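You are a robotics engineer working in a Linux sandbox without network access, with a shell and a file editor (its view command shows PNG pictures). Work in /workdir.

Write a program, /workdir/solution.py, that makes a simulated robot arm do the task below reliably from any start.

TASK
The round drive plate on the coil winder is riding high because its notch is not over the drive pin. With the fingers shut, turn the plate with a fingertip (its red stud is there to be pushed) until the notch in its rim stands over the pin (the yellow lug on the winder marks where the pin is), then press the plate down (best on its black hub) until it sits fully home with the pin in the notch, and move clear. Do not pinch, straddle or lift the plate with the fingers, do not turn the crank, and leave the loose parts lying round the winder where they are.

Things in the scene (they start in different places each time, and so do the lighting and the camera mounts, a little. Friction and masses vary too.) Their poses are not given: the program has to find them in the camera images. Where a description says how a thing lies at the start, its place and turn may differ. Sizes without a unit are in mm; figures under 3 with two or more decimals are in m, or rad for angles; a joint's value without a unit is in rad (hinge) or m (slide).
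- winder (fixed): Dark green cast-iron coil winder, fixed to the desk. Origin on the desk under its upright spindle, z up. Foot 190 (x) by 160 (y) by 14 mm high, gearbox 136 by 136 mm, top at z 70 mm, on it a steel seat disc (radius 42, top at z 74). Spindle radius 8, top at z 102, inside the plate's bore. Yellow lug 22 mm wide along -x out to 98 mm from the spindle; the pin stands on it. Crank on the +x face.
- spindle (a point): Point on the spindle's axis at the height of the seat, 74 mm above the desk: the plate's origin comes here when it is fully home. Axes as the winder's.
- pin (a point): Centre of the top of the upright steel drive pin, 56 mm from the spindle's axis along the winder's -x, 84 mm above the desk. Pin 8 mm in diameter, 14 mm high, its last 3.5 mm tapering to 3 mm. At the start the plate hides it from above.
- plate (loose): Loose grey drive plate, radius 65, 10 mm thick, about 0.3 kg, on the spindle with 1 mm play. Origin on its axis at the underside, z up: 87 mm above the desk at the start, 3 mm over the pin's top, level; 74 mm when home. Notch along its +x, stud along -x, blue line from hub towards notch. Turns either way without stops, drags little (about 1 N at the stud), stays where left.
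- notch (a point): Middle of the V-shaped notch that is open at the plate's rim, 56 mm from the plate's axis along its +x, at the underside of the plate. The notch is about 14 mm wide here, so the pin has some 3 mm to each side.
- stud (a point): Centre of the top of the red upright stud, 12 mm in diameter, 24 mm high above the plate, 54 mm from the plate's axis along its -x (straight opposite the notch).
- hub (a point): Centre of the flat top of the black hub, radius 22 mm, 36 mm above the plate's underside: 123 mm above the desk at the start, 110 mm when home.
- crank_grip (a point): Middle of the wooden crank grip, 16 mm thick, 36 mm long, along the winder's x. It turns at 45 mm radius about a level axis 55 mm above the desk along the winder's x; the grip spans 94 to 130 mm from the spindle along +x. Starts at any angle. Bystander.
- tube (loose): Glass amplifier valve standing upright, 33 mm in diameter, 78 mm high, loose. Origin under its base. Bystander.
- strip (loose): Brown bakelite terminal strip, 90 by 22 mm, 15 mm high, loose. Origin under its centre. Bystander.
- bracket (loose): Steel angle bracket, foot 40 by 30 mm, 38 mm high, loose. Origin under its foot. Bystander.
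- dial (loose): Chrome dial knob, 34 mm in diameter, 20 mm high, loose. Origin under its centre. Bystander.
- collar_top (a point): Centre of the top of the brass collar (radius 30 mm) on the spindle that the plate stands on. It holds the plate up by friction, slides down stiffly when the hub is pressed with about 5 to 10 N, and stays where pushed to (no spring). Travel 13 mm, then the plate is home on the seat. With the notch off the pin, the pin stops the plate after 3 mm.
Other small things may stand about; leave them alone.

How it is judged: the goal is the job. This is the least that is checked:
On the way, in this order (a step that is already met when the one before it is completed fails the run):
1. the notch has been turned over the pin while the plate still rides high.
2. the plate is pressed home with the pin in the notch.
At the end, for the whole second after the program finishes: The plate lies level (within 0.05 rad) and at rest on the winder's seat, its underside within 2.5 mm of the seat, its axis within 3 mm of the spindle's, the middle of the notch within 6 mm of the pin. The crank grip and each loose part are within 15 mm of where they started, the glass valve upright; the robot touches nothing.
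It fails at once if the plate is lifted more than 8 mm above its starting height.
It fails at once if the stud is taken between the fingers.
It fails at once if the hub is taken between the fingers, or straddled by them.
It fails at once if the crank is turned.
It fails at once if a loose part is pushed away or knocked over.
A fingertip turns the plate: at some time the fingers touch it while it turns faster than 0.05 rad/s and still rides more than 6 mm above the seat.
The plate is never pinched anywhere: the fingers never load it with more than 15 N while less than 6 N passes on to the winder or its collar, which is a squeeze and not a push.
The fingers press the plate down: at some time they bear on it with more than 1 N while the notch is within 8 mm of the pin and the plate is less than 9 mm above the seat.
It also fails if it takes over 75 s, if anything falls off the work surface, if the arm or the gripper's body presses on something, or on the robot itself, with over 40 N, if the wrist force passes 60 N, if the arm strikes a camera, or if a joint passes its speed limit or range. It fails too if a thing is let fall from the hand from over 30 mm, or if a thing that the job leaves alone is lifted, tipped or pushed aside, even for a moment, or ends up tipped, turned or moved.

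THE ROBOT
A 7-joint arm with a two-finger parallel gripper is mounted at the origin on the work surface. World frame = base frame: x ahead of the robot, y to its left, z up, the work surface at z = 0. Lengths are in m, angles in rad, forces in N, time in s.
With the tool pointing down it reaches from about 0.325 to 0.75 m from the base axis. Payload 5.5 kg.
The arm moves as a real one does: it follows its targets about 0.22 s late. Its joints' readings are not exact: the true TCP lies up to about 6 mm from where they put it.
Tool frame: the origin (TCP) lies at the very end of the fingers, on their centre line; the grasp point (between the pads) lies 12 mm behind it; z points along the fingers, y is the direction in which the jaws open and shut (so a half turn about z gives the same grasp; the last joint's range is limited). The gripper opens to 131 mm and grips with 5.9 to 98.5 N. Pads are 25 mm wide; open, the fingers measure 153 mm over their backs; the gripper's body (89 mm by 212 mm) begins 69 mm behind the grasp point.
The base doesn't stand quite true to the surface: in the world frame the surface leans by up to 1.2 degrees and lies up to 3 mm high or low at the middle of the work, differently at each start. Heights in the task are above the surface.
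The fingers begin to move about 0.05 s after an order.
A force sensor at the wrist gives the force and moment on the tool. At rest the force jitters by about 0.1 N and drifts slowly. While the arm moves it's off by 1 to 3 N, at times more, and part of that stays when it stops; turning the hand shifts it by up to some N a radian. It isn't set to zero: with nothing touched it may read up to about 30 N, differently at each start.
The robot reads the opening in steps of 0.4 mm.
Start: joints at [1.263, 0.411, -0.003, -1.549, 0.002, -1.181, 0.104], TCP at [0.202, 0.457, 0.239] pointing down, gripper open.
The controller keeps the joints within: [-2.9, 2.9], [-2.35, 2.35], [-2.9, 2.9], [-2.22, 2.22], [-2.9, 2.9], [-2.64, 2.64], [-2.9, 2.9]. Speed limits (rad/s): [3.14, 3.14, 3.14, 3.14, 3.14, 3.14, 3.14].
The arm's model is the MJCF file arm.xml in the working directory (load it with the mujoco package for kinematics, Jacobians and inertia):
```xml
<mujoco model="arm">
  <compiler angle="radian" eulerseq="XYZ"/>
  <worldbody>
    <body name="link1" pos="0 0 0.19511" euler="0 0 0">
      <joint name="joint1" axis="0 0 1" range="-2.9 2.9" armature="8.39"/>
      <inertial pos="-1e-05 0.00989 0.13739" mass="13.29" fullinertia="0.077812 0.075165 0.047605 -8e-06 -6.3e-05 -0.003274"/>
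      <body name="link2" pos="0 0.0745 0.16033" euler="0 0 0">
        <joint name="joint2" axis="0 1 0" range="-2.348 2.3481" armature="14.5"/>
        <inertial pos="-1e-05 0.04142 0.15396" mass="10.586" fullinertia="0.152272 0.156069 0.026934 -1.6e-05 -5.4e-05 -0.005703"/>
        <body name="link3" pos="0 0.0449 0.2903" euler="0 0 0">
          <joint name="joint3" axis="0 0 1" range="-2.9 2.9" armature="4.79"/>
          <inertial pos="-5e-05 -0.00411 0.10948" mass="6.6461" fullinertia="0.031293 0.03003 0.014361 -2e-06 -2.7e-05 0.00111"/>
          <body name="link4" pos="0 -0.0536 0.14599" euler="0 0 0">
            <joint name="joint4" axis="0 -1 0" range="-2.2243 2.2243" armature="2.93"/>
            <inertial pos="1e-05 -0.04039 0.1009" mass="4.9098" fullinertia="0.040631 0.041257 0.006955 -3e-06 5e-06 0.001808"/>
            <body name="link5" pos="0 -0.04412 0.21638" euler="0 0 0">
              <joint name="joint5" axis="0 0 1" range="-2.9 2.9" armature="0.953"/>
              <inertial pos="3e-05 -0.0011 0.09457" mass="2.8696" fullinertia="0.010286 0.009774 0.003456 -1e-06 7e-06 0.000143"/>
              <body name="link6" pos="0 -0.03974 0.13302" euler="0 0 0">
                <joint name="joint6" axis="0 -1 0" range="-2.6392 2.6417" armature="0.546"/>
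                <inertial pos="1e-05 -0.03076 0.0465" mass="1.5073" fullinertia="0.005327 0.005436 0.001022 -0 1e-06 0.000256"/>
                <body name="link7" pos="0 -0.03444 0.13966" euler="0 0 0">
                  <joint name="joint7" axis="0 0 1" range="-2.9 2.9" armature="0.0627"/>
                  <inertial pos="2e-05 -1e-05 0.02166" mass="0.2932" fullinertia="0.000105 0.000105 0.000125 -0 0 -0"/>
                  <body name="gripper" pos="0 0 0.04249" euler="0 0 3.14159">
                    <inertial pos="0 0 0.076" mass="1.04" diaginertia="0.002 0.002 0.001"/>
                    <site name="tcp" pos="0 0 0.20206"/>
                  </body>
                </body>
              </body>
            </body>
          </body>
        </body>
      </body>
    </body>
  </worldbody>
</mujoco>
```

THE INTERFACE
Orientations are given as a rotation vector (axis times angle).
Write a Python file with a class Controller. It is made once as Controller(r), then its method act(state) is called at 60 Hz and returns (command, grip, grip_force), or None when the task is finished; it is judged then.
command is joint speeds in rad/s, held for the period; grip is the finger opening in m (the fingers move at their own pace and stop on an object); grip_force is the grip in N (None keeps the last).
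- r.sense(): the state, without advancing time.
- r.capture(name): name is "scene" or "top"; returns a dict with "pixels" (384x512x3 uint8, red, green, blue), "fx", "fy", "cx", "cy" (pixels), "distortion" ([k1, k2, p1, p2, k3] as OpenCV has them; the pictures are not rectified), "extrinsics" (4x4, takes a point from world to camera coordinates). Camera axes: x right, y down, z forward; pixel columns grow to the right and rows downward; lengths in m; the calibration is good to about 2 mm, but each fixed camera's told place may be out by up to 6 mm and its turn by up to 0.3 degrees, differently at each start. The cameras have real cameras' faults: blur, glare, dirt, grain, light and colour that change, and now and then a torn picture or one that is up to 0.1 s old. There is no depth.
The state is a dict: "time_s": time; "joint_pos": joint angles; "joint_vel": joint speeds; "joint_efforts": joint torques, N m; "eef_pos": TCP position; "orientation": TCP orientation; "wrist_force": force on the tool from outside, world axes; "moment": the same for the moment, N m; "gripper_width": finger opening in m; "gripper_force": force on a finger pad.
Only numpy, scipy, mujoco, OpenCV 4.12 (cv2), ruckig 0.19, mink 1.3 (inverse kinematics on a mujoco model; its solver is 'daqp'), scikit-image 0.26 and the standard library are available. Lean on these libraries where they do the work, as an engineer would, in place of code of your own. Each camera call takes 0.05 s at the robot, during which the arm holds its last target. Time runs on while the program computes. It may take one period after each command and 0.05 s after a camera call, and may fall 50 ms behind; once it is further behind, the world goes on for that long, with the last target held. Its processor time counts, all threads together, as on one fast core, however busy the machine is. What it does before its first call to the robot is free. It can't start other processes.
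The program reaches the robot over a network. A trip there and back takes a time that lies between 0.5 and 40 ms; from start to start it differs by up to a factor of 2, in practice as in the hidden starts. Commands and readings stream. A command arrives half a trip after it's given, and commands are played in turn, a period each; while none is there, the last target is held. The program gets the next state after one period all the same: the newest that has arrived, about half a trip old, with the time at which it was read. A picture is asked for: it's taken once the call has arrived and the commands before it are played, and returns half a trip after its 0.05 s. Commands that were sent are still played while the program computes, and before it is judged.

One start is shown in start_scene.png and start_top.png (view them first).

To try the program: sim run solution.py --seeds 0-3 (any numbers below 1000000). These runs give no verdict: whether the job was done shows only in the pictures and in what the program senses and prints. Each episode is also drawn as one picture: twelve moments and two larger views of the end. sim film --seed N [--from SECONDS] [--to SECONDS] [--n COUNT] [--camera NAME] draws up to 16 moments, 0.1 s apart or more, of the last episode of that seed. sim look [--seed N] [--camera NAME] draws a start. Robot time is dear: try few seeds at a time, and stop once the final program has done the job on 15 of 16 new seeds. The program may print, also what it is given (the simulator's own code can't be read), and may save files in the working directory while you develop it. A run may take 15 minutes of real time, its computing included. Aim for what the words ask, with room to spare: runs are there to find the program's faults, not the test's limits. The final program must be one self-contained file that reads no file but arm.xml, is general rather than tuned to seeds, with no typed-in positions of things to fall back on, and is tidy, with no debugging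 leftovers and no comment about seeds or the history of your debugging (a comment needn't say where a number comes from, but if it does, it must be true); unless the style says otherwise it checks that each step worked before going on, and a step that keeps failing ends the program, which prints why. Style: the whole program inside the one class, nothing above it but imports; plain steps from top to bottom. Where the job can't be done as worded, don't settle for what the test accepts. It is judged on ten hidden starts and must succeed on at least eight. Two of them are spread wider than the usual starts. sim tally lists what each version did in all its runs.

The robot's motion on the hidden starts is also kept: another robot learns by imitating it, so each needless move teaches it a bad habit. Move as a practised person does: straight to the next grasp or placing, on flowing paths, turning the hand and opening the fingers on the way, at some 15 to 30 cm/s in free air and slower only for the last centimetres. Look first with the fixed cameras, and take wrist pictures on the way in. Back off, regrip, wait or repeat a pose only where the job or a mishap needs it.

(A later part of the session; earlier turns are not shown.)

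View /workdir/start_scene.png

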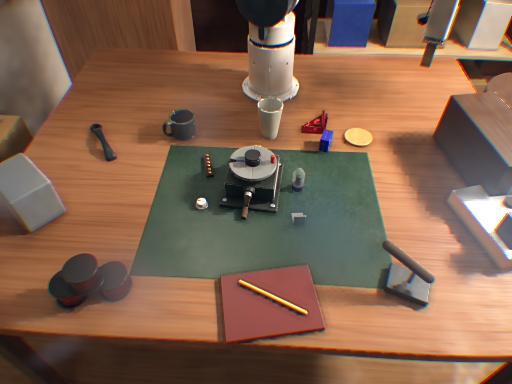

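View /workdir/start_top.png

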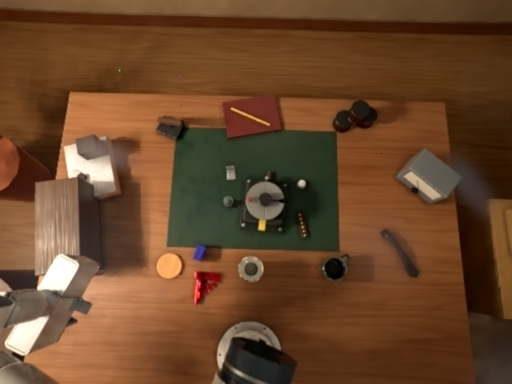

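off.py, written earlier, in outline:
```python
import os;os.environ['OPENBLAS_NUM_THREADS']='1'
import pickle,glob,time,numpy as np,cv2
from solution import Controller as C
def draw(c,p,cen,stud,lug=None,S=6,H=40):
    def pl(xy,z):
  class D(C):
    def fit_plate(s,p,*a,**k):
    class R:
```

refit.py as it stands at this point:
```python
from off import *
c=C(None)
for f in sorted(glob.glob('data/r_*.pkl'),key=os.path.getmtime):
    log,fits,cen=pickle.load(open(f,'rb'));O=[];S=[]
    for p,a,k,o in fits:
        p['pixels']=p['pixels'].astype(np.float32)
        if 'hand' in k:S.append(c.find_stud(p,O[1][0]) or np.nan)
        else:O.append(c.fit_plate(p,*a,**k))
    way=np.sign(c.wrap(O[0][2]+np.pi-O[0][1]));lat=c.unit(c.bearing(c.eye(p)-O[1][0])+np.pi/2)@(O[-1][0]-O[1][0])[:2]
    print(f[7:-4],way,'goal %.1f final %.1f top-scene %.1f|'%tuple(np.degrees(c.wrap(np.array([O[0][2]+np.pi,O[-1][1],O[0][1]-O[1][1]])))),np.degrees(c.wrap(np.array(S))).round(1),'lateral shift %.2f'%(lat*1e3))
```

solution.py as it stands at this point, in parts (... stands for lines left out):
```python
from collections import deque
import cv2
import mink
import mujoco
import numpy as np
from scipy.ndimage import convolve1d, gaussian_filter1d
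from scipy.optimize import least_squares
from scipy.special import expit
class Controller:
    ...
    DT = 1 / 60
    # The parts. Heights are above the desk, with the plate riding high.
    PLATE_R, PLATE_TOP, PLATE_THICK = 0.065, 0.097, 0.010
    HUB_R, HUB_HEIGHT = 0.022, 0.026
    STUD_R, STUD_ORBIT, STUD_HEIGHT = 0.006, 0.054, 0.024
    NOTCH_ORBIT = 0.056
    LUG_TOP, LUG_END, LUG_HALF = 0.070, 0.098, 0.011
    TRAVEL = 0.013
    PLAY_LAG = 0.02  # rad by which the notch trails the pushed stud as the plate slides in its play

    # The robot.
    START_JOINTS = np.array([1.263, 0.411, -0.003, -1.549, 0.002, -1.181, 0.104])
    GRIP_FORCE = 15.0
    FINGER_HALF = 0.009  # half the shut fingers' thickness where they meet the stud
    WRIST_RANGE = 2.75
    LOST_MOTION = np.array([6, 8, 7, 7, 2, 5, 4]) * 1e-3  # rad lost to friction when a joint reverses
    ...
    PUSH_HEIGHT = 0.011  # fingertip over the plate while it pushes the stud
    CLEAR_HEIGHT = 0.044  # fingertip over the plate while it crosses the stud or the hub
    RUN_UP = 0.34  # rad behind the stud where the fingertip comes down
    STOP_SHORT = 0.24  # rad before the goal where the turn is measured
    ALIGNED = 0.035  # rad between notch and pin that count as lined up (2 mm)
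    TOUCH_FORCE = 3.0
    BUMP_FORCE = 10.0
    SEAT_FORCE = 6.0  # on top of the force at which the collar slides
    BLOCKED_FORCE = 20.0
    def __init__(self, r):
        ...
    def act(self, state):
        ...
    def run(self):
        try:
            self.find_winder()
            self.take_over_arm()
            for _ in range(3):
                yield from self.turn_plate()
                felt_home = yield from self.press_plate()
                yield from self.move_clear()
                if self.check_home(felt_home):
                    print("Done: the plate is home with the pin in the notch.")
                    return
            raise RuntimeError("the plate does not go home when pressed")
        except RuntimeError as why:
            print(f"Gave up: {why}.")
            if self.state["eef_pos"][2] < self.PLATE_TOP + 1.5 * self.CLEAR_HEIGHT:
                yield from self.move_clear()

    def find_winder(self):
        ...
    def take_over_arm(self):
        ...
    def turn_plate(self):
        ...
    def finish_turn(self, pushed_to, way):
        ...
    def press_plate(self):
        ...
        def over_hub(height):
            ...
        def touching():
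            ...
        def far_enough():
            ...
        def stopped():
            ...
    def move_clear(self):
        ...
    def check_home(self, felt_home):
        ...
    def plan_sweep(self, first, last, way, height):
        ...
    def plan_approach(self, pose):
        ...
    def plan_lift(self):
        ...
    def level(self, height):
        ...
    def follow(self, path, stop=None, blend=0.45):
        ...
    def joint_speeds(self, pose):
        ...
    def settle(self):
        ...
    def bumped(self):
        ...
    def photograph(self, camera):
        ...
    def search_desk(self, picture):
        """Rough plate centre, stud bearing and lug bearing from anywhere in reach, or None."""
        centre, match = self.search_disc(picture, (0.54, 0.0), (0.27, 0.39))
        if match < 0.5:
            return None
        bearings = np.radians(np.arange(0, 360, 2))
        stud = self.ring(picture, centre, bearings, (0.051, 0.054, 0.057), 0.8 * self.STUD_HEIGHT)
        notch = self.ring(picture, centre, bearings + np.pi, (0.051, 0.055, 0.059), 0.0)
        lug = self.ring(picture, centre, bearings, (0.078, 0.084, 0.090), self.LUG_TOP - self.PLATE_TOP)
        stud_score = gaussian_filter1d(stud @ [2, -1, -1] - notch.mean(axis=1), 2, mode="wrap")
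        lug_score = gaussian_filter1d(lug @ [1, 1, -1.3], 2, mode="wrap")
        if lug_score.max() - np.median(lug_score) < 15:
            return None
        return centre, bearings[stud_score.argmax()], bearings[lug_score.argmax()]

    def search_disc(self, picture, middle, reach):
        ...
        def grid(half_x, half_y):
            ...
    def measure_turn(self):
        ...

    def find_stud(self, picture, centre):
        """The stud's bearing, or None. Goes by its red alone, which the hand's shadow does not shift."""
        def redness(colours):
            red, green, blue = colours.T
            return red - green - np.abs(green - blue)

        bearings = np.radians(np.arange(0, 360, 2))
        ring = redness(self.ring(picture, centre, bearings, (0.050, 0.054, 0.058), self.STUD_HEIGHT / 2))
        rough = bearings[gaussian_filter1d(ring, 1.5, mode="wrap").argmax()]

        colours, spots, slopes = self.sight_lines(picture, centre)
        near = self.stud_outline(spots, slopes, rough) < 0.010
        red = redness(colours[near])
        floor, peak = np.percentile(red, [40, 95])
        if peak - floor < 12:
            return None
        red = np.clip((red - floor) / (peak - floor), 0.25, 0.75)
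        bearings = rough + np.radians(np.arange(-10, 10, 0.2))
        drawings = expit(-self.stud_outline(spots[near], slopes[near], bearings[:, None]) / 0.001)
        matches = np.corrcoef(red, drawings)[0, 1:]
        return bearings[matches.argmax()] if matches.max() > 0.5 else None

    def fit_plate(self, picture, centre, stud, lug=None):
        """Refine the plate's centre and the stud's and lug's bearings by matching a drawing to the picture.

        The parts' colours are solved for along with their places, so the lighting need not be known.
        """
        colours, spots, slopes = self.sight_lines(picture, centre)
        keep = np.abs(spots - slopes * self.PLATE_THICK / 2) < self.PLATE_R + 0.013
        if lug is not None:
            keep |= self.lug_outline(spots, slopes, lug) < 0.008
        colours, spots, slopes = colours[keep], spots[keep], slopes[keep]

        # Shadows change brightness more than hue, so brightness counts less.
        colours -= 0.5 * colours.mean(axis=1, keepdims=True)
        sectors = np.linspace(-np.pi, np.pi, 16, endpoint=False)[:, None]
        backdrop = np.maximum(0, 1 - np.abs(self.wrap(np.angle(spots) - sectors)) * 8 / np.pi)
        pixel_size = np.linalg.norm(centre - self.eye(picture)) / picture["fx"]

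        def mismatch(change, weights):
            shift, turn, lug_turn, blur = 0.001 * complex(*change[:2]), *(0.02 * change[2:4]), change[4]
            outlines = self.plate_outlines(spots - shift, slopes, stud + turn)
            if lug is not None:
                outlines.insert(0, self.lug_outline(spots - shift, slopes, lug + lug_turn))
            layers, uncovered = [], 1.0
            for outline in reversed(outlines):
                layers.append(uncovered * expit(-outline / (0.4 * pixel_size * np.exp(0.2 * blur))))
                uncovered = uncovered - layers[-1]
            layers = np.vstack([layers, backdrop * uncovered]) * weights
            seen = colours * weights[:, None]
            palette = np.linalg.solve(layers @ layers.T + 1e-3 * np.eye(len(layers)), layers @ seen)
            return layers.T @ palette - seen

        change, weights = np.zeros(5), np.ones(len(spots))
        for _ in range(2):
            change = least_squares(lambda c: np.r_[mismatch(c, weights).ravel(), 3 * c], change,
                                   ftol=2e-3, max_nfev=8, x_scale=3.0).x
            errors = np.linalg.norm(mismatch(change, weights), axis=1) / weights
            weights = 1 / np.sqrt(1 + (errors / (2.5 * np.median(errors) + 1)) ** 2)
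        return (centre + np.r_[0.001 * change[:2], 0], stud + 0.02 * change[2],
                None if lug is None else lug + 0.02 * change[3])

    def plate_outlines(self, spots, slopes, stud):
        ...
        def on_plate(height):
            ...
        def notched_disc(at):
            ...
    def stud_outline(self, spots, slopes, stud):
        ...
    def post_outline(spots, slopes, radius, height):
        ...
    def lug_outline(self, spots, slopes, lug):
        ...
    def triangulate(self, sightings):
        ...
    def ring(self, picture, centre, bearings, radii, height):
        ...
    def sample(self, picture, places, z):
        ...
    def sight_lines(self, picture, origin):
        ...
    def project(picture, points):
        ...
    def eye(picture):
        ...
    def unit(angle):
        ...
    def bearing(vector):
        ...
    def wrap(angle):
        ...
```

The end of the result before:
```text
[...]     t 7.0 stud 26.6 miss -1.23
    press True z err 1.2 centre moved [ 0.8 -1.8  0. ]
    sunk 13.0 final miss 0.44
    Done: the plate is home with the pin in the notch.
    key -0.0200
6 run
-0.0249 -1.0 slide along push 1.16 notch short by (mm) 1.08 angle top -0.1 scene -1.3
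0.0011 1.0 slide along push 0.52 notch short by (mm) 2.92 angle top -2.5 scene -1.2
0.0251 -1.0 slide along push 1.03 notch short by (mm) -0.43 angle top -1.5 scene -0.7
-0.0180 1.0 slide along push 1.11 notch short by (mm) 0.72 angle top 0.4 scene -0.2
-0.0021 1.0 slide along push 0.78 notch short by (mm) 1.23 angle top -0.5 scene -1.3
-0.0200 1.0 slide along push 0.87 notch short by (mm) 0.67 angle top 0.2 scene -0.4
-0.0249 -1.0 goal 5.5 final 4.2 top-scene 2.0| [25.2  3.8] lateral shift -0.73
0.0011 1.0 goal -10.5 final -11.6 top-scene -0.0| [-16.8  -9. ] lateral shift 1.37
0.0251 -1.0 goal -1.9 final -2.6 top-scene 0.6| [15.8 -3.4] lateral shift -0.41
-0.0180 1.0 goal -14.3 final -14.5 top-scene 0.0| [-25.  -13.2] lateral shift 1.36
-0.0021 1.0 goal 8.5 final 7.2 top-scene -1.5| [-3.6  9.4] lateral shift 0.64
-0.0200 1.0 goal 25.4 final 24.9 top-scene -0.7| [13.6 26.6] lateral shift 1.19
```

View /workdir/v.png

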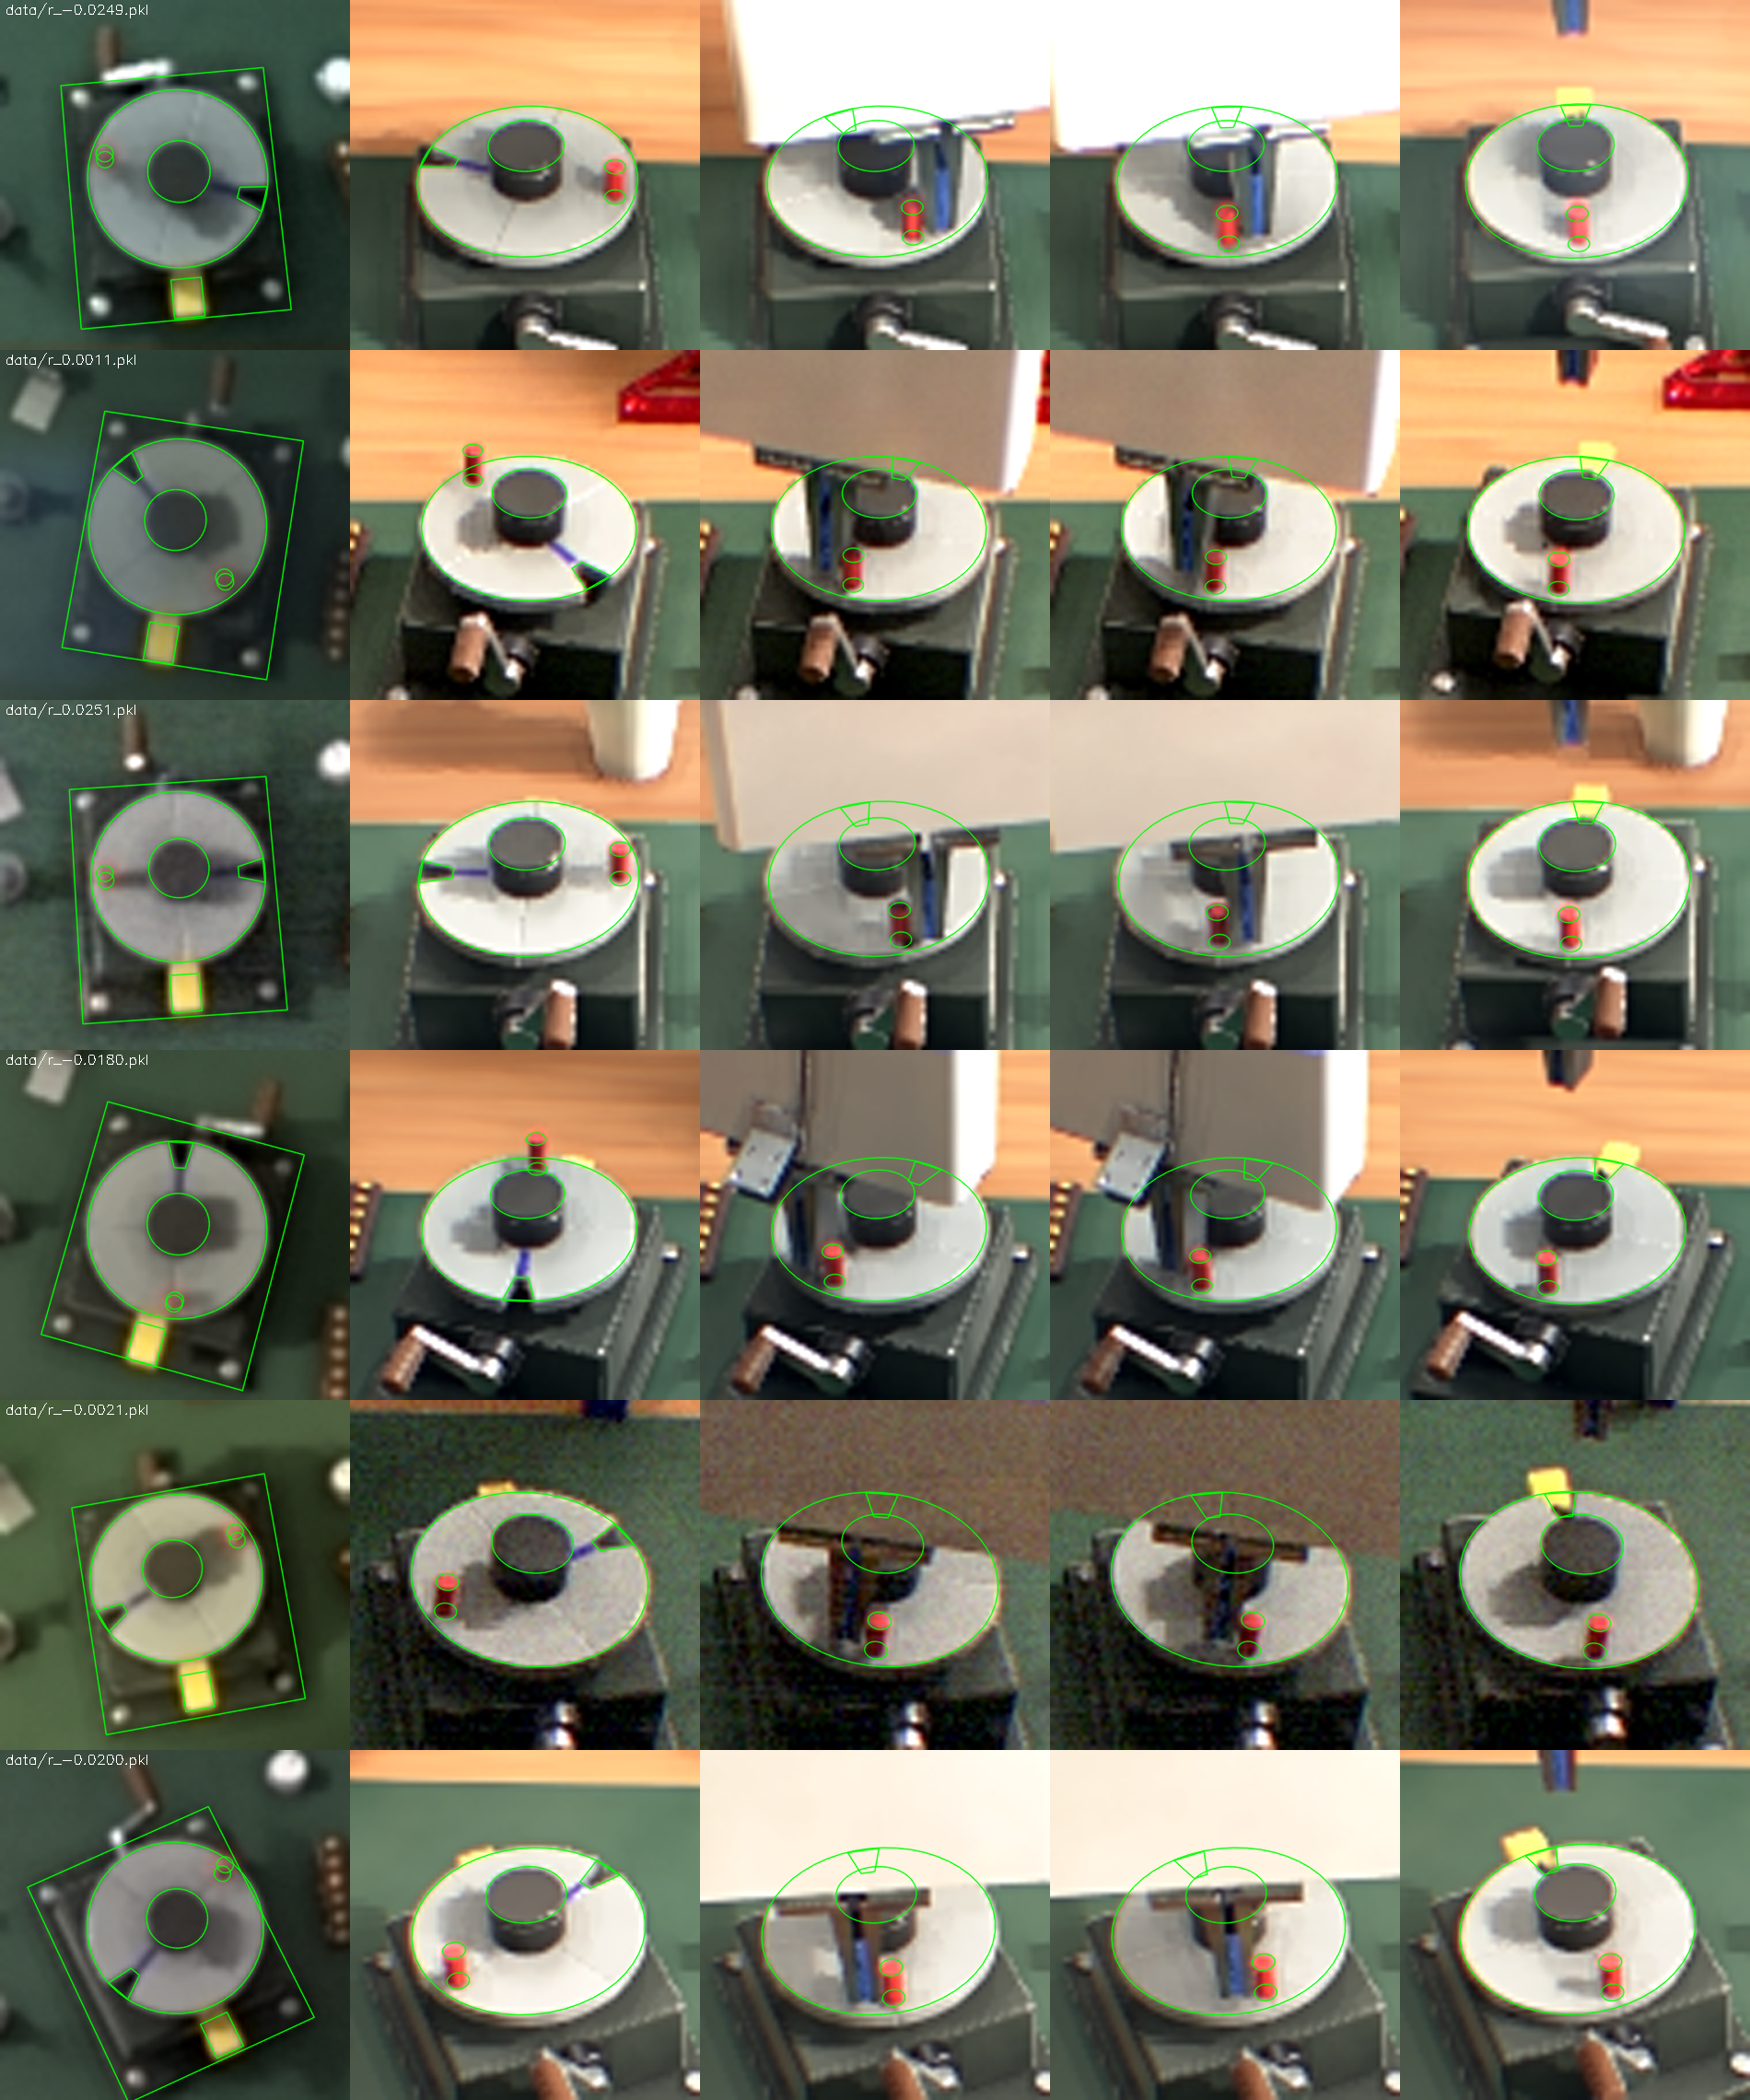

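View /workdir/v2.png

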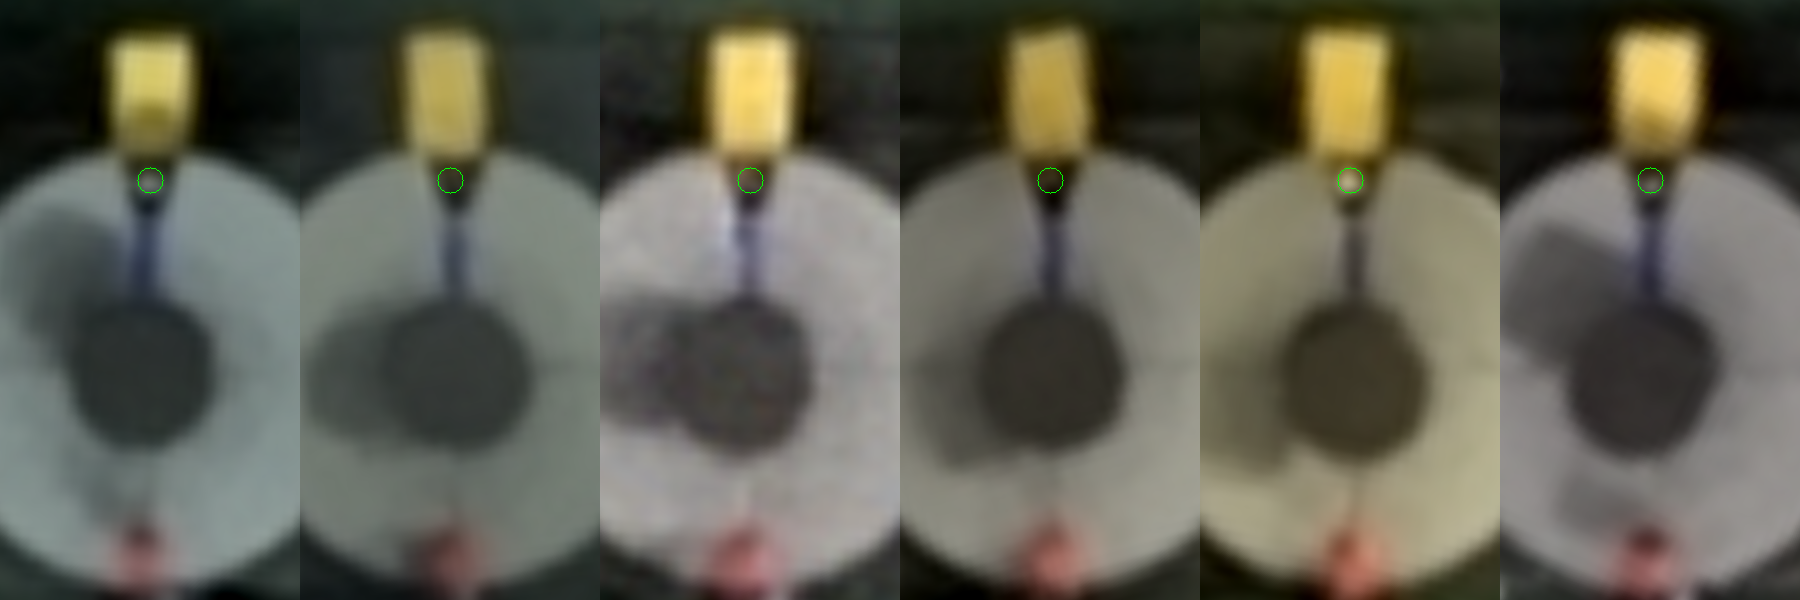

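```bash
cd /workdir; sed -i 's/PLAY_LAG = 0.02 /PLAY_LAG = 0.032 /' solution.py; for s in $(seq 100 139); do sim look --seed $s --camera scene; done | awk '{print $2}' > l.txt; python3 - <<'E'
import cv2,numpy as np
ims=[cv2.resize(cv2.imread(f.strip())[110:230,160:352],None,fx=2,fy=2,interpolation=cv2.INTER_CUBIC) for f in open('l.txt')]
cv2.imwrite('v.png',np.vstack([np.hstack(ims[i:i+5]) for i in range(0,40,5)]))
E
cat > stress.py <<'E'
from off import *
c=C(None);rng=np.random.default_rng(0);D=[]
for f in glob.glob('data/r_*.pkl'):
    log,fits,cen=pickle.load(open(f,'rb'))
    D+=[(dict(p,pixels=p['pixels'].astype(np.float32)),fits[1][3][0]) for p,a,k,o in fits if 'hand' in k]
def veil(x,v,g=1):return 255*(((x/255)**2.2*g+v).clip(0,1))**(1/2.2)
T={'noise':lambda x:x+rng.normal(0,12,x.shape),'blur':lambda x:cv2.GaussianBlur(x,(0,0),1.5),'dark':lambda x:.4*x+rng.normal(0,5,x.shape),'pink':lambda x:x*[1.15,.9,1],'cyan':lambda x:x*[.8,1,1.15],
'veil.15':lambda x:veil(x,np.array([.13,.15,.19])),'veil.3':lambda x:veil(x,np.array([.25,.3,.4])),'veil.5':lambda x:veil(x,np.array([.42,.5,.65])),'warm.3':lambda x:veil(x,np.array([.38,.3,.22])),'white.5':lambda x:veil(x,.5)}
ref=[c.find_stud(p,o) for p,o in D]
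for n,f in T.items():
    e=np.degrees(c.wrap(np.array([(c.find_stud(dict(p,pixels=(f(p['pixels'])+rng.normal(0,2,p['pixels'].shape)).clip(0,255).astype(np.float32)),o) or np.nan)-r for (p,o),r in zip(D,ref)])))
    print(n,'none',np.isnan(e).sum(),'of',len(e),'wrong',(abs(e)>5).sum(),'rms %.2f max %.2f'%(np.sqrt(np.mean(e[abs(e)<5]**2)),np.r_[0,abs(e[abs(e)<5])].max()))
E
python3 stress.py
```

View /workdir/v.png

```text
noise none 0 of 25 wrong 0 rms 0.31 max 0.80
blur none 0 of 25 wrong 0 rms 0.39 max 1.00
dark none 0 of 25 wrong 0 rms 0.48 max 1.20
pink none 2 of 25 wrong 0 rms 0.46 max 1.20
cyan none 0 of 25 wrong 0 rms 0.62 max 1.40
veil.15 none 1 of 25 wrong 0 rms 0.82 max 1.80
veil.3 none 7 of 25 wrong 0 rms 1.23 max 2.40
veil.5 none 10 of 25 wrong 0 rms 1.48 max 4.20
warm.3 none 0 of 25 wrong 0 rms 0.73 max 1.80
white.5 none 0 of 25 wrong 0 rms 0.62 max 1.60
```

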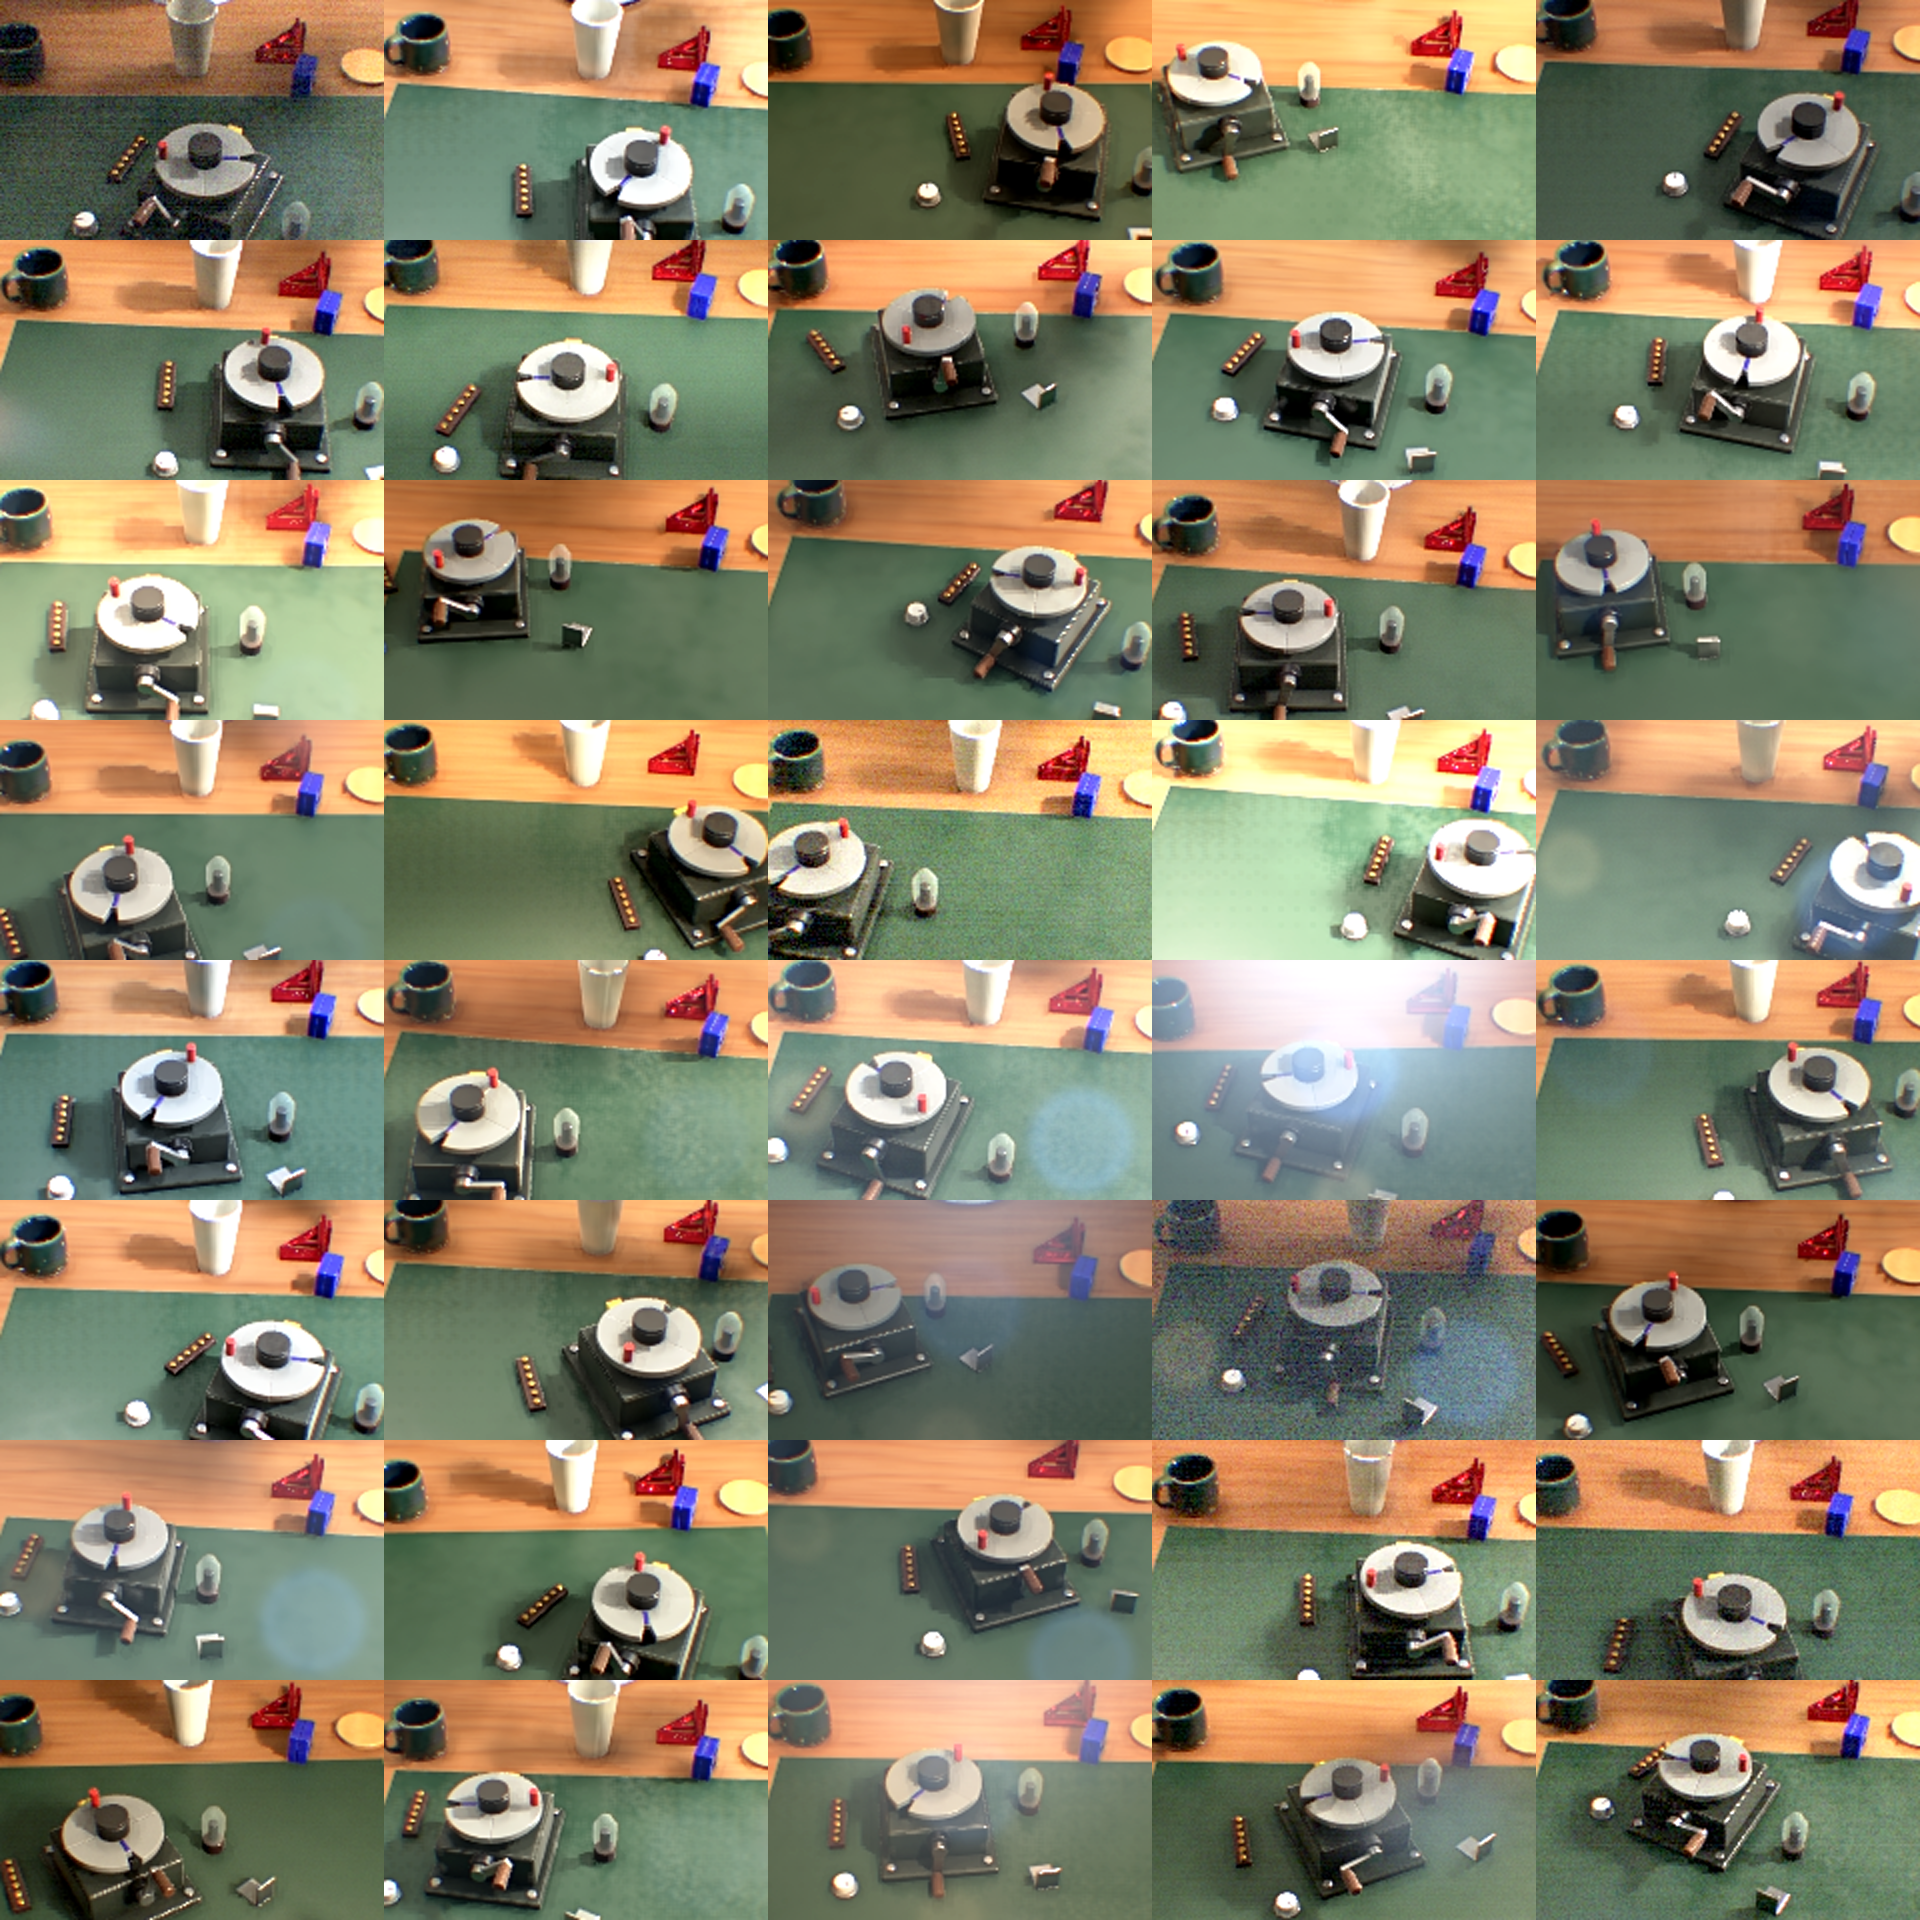

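```bash
cd /workdir; python3 - <<'E'
s=open('solution.py').read()
def rep(a,b):
    global s
    assert s.count(a)==1,a
    s=s.replace(a,b)
def block(a,b,new):
    global s
    i=s.index(a);j=s.index(b,i);s=s[:i]+new+s[j:]
block("        def redness(colours):","        bearings = np.radians(np.arange(0, 360, 2))\n        ring",'''        colours, spots, slopes = self.sight_lines(picture, centre)

        # Plate and hub are grey, so their pixels tell how the light and glare tint each level of green.
        greys = colours[(np.abs(spots) < self.PLATE_R) & (colours[:, 1] < 250)]
        if len(greys) < 50:
            return None
        gain, offset = np.polyfit(greys[:, 1], greys, 1)

        def redness(seen):
            red, _, blue = (seen - np.minimum(seen[:, 1:2] * gain + offset, 255)).T
            return red + np.minimum(blue, 0)

''')
rep("        colours, spots, slopes = self.sight_lines(picture, centre)\n        near =","        near =")
rep("peak - floor < 12","peak - floor < 6")
rep("            for _ in range(3):\n                yield from self.turn","            for _ in range(2):\n                yield from self.turn")
open('solution.py','w').write(s)
E
python3 stress.py; python3 refit.py
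```

```text
noise none 0 of 25 wrong 0 rms 0.34 max 0.80
blur none 0 of 25 wrong 0 rms 0.34 max 0.80
dark none 0 of 25 wrong 0 rms 0.43 max 1.00
pink none 0 of 25 wrong 0 rms 0.16 max 0.40
cyan none 0 of 25 wrong 0 rms 0.11 max 0.20
veil.15 none 0 of 25 wrong 0 rms 0.43 max 1.20
veil.3 none 0 of 25 wrong 0 rms 0.47 max 1.00
veil.5 none 0 of 25 wrong 0 rms 0.45 max 0.80
warm.3 none 1 of 25 wrong 0 rms 0.56 max 1.20
white.5 none 0 of 25 wrong 0 rms 0.62 max 1.40
-0.0141 1.0 goal -28.2 final -30.8 top-scene -1.0| [-36.2 -29.6] lateral shift 1.44
0.0097 -1.0 goal 25.4 final 27.0 top-scene -0.1| [44.6 29.8 27.4] lateral shift -0.96
0.0279 -1.0 goal -24.0 final -22.4 top-scene 0.5| [ -4. -25.] lateral shift 0.51
-0.0503 -1.0 goal 4.4 final 4.1 top-scene 1.6| [20.  3.] lateral shift -0.08
-0.0361 -1.0 goal -26.5 final -28.2 top-scene 1.6| [ -9.8 -27.2] lateral shift -0.43
-0.0697 1.0 goal -24.4 final -26.2 top-scene 0.5| [-29.4 -23.8] lateral shift 1.49
-0.0249 -1.0 goal 5.5 final 4.2 top-scene 2.0| [25.2  3.8] lateral shift -0.73
0.0011 1.0 goal -10.5 final -11.6 top-scene -0.0| [-16.6  -9. ] lateral shift 1.37
0.0251 -1.0 goal -1.9 final -2.6 top-scene 0.6| [15.6 -4. ] lateral shift -0.41
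-0.0180 1.0 goal -14.3 final -14.5 top-scene 0.0| [-24.6 -13. ] lateral shift 1.36
-0.0021 1.0 goal 8.5 final 7.2 top-scene -1.5| [-3.2  9.8] lateral shift 0.64
-0.0200 1.0 goal 25.4 final 24.9 top-scene -0.7| [13.8 27. ] lateral shift 1.19
```

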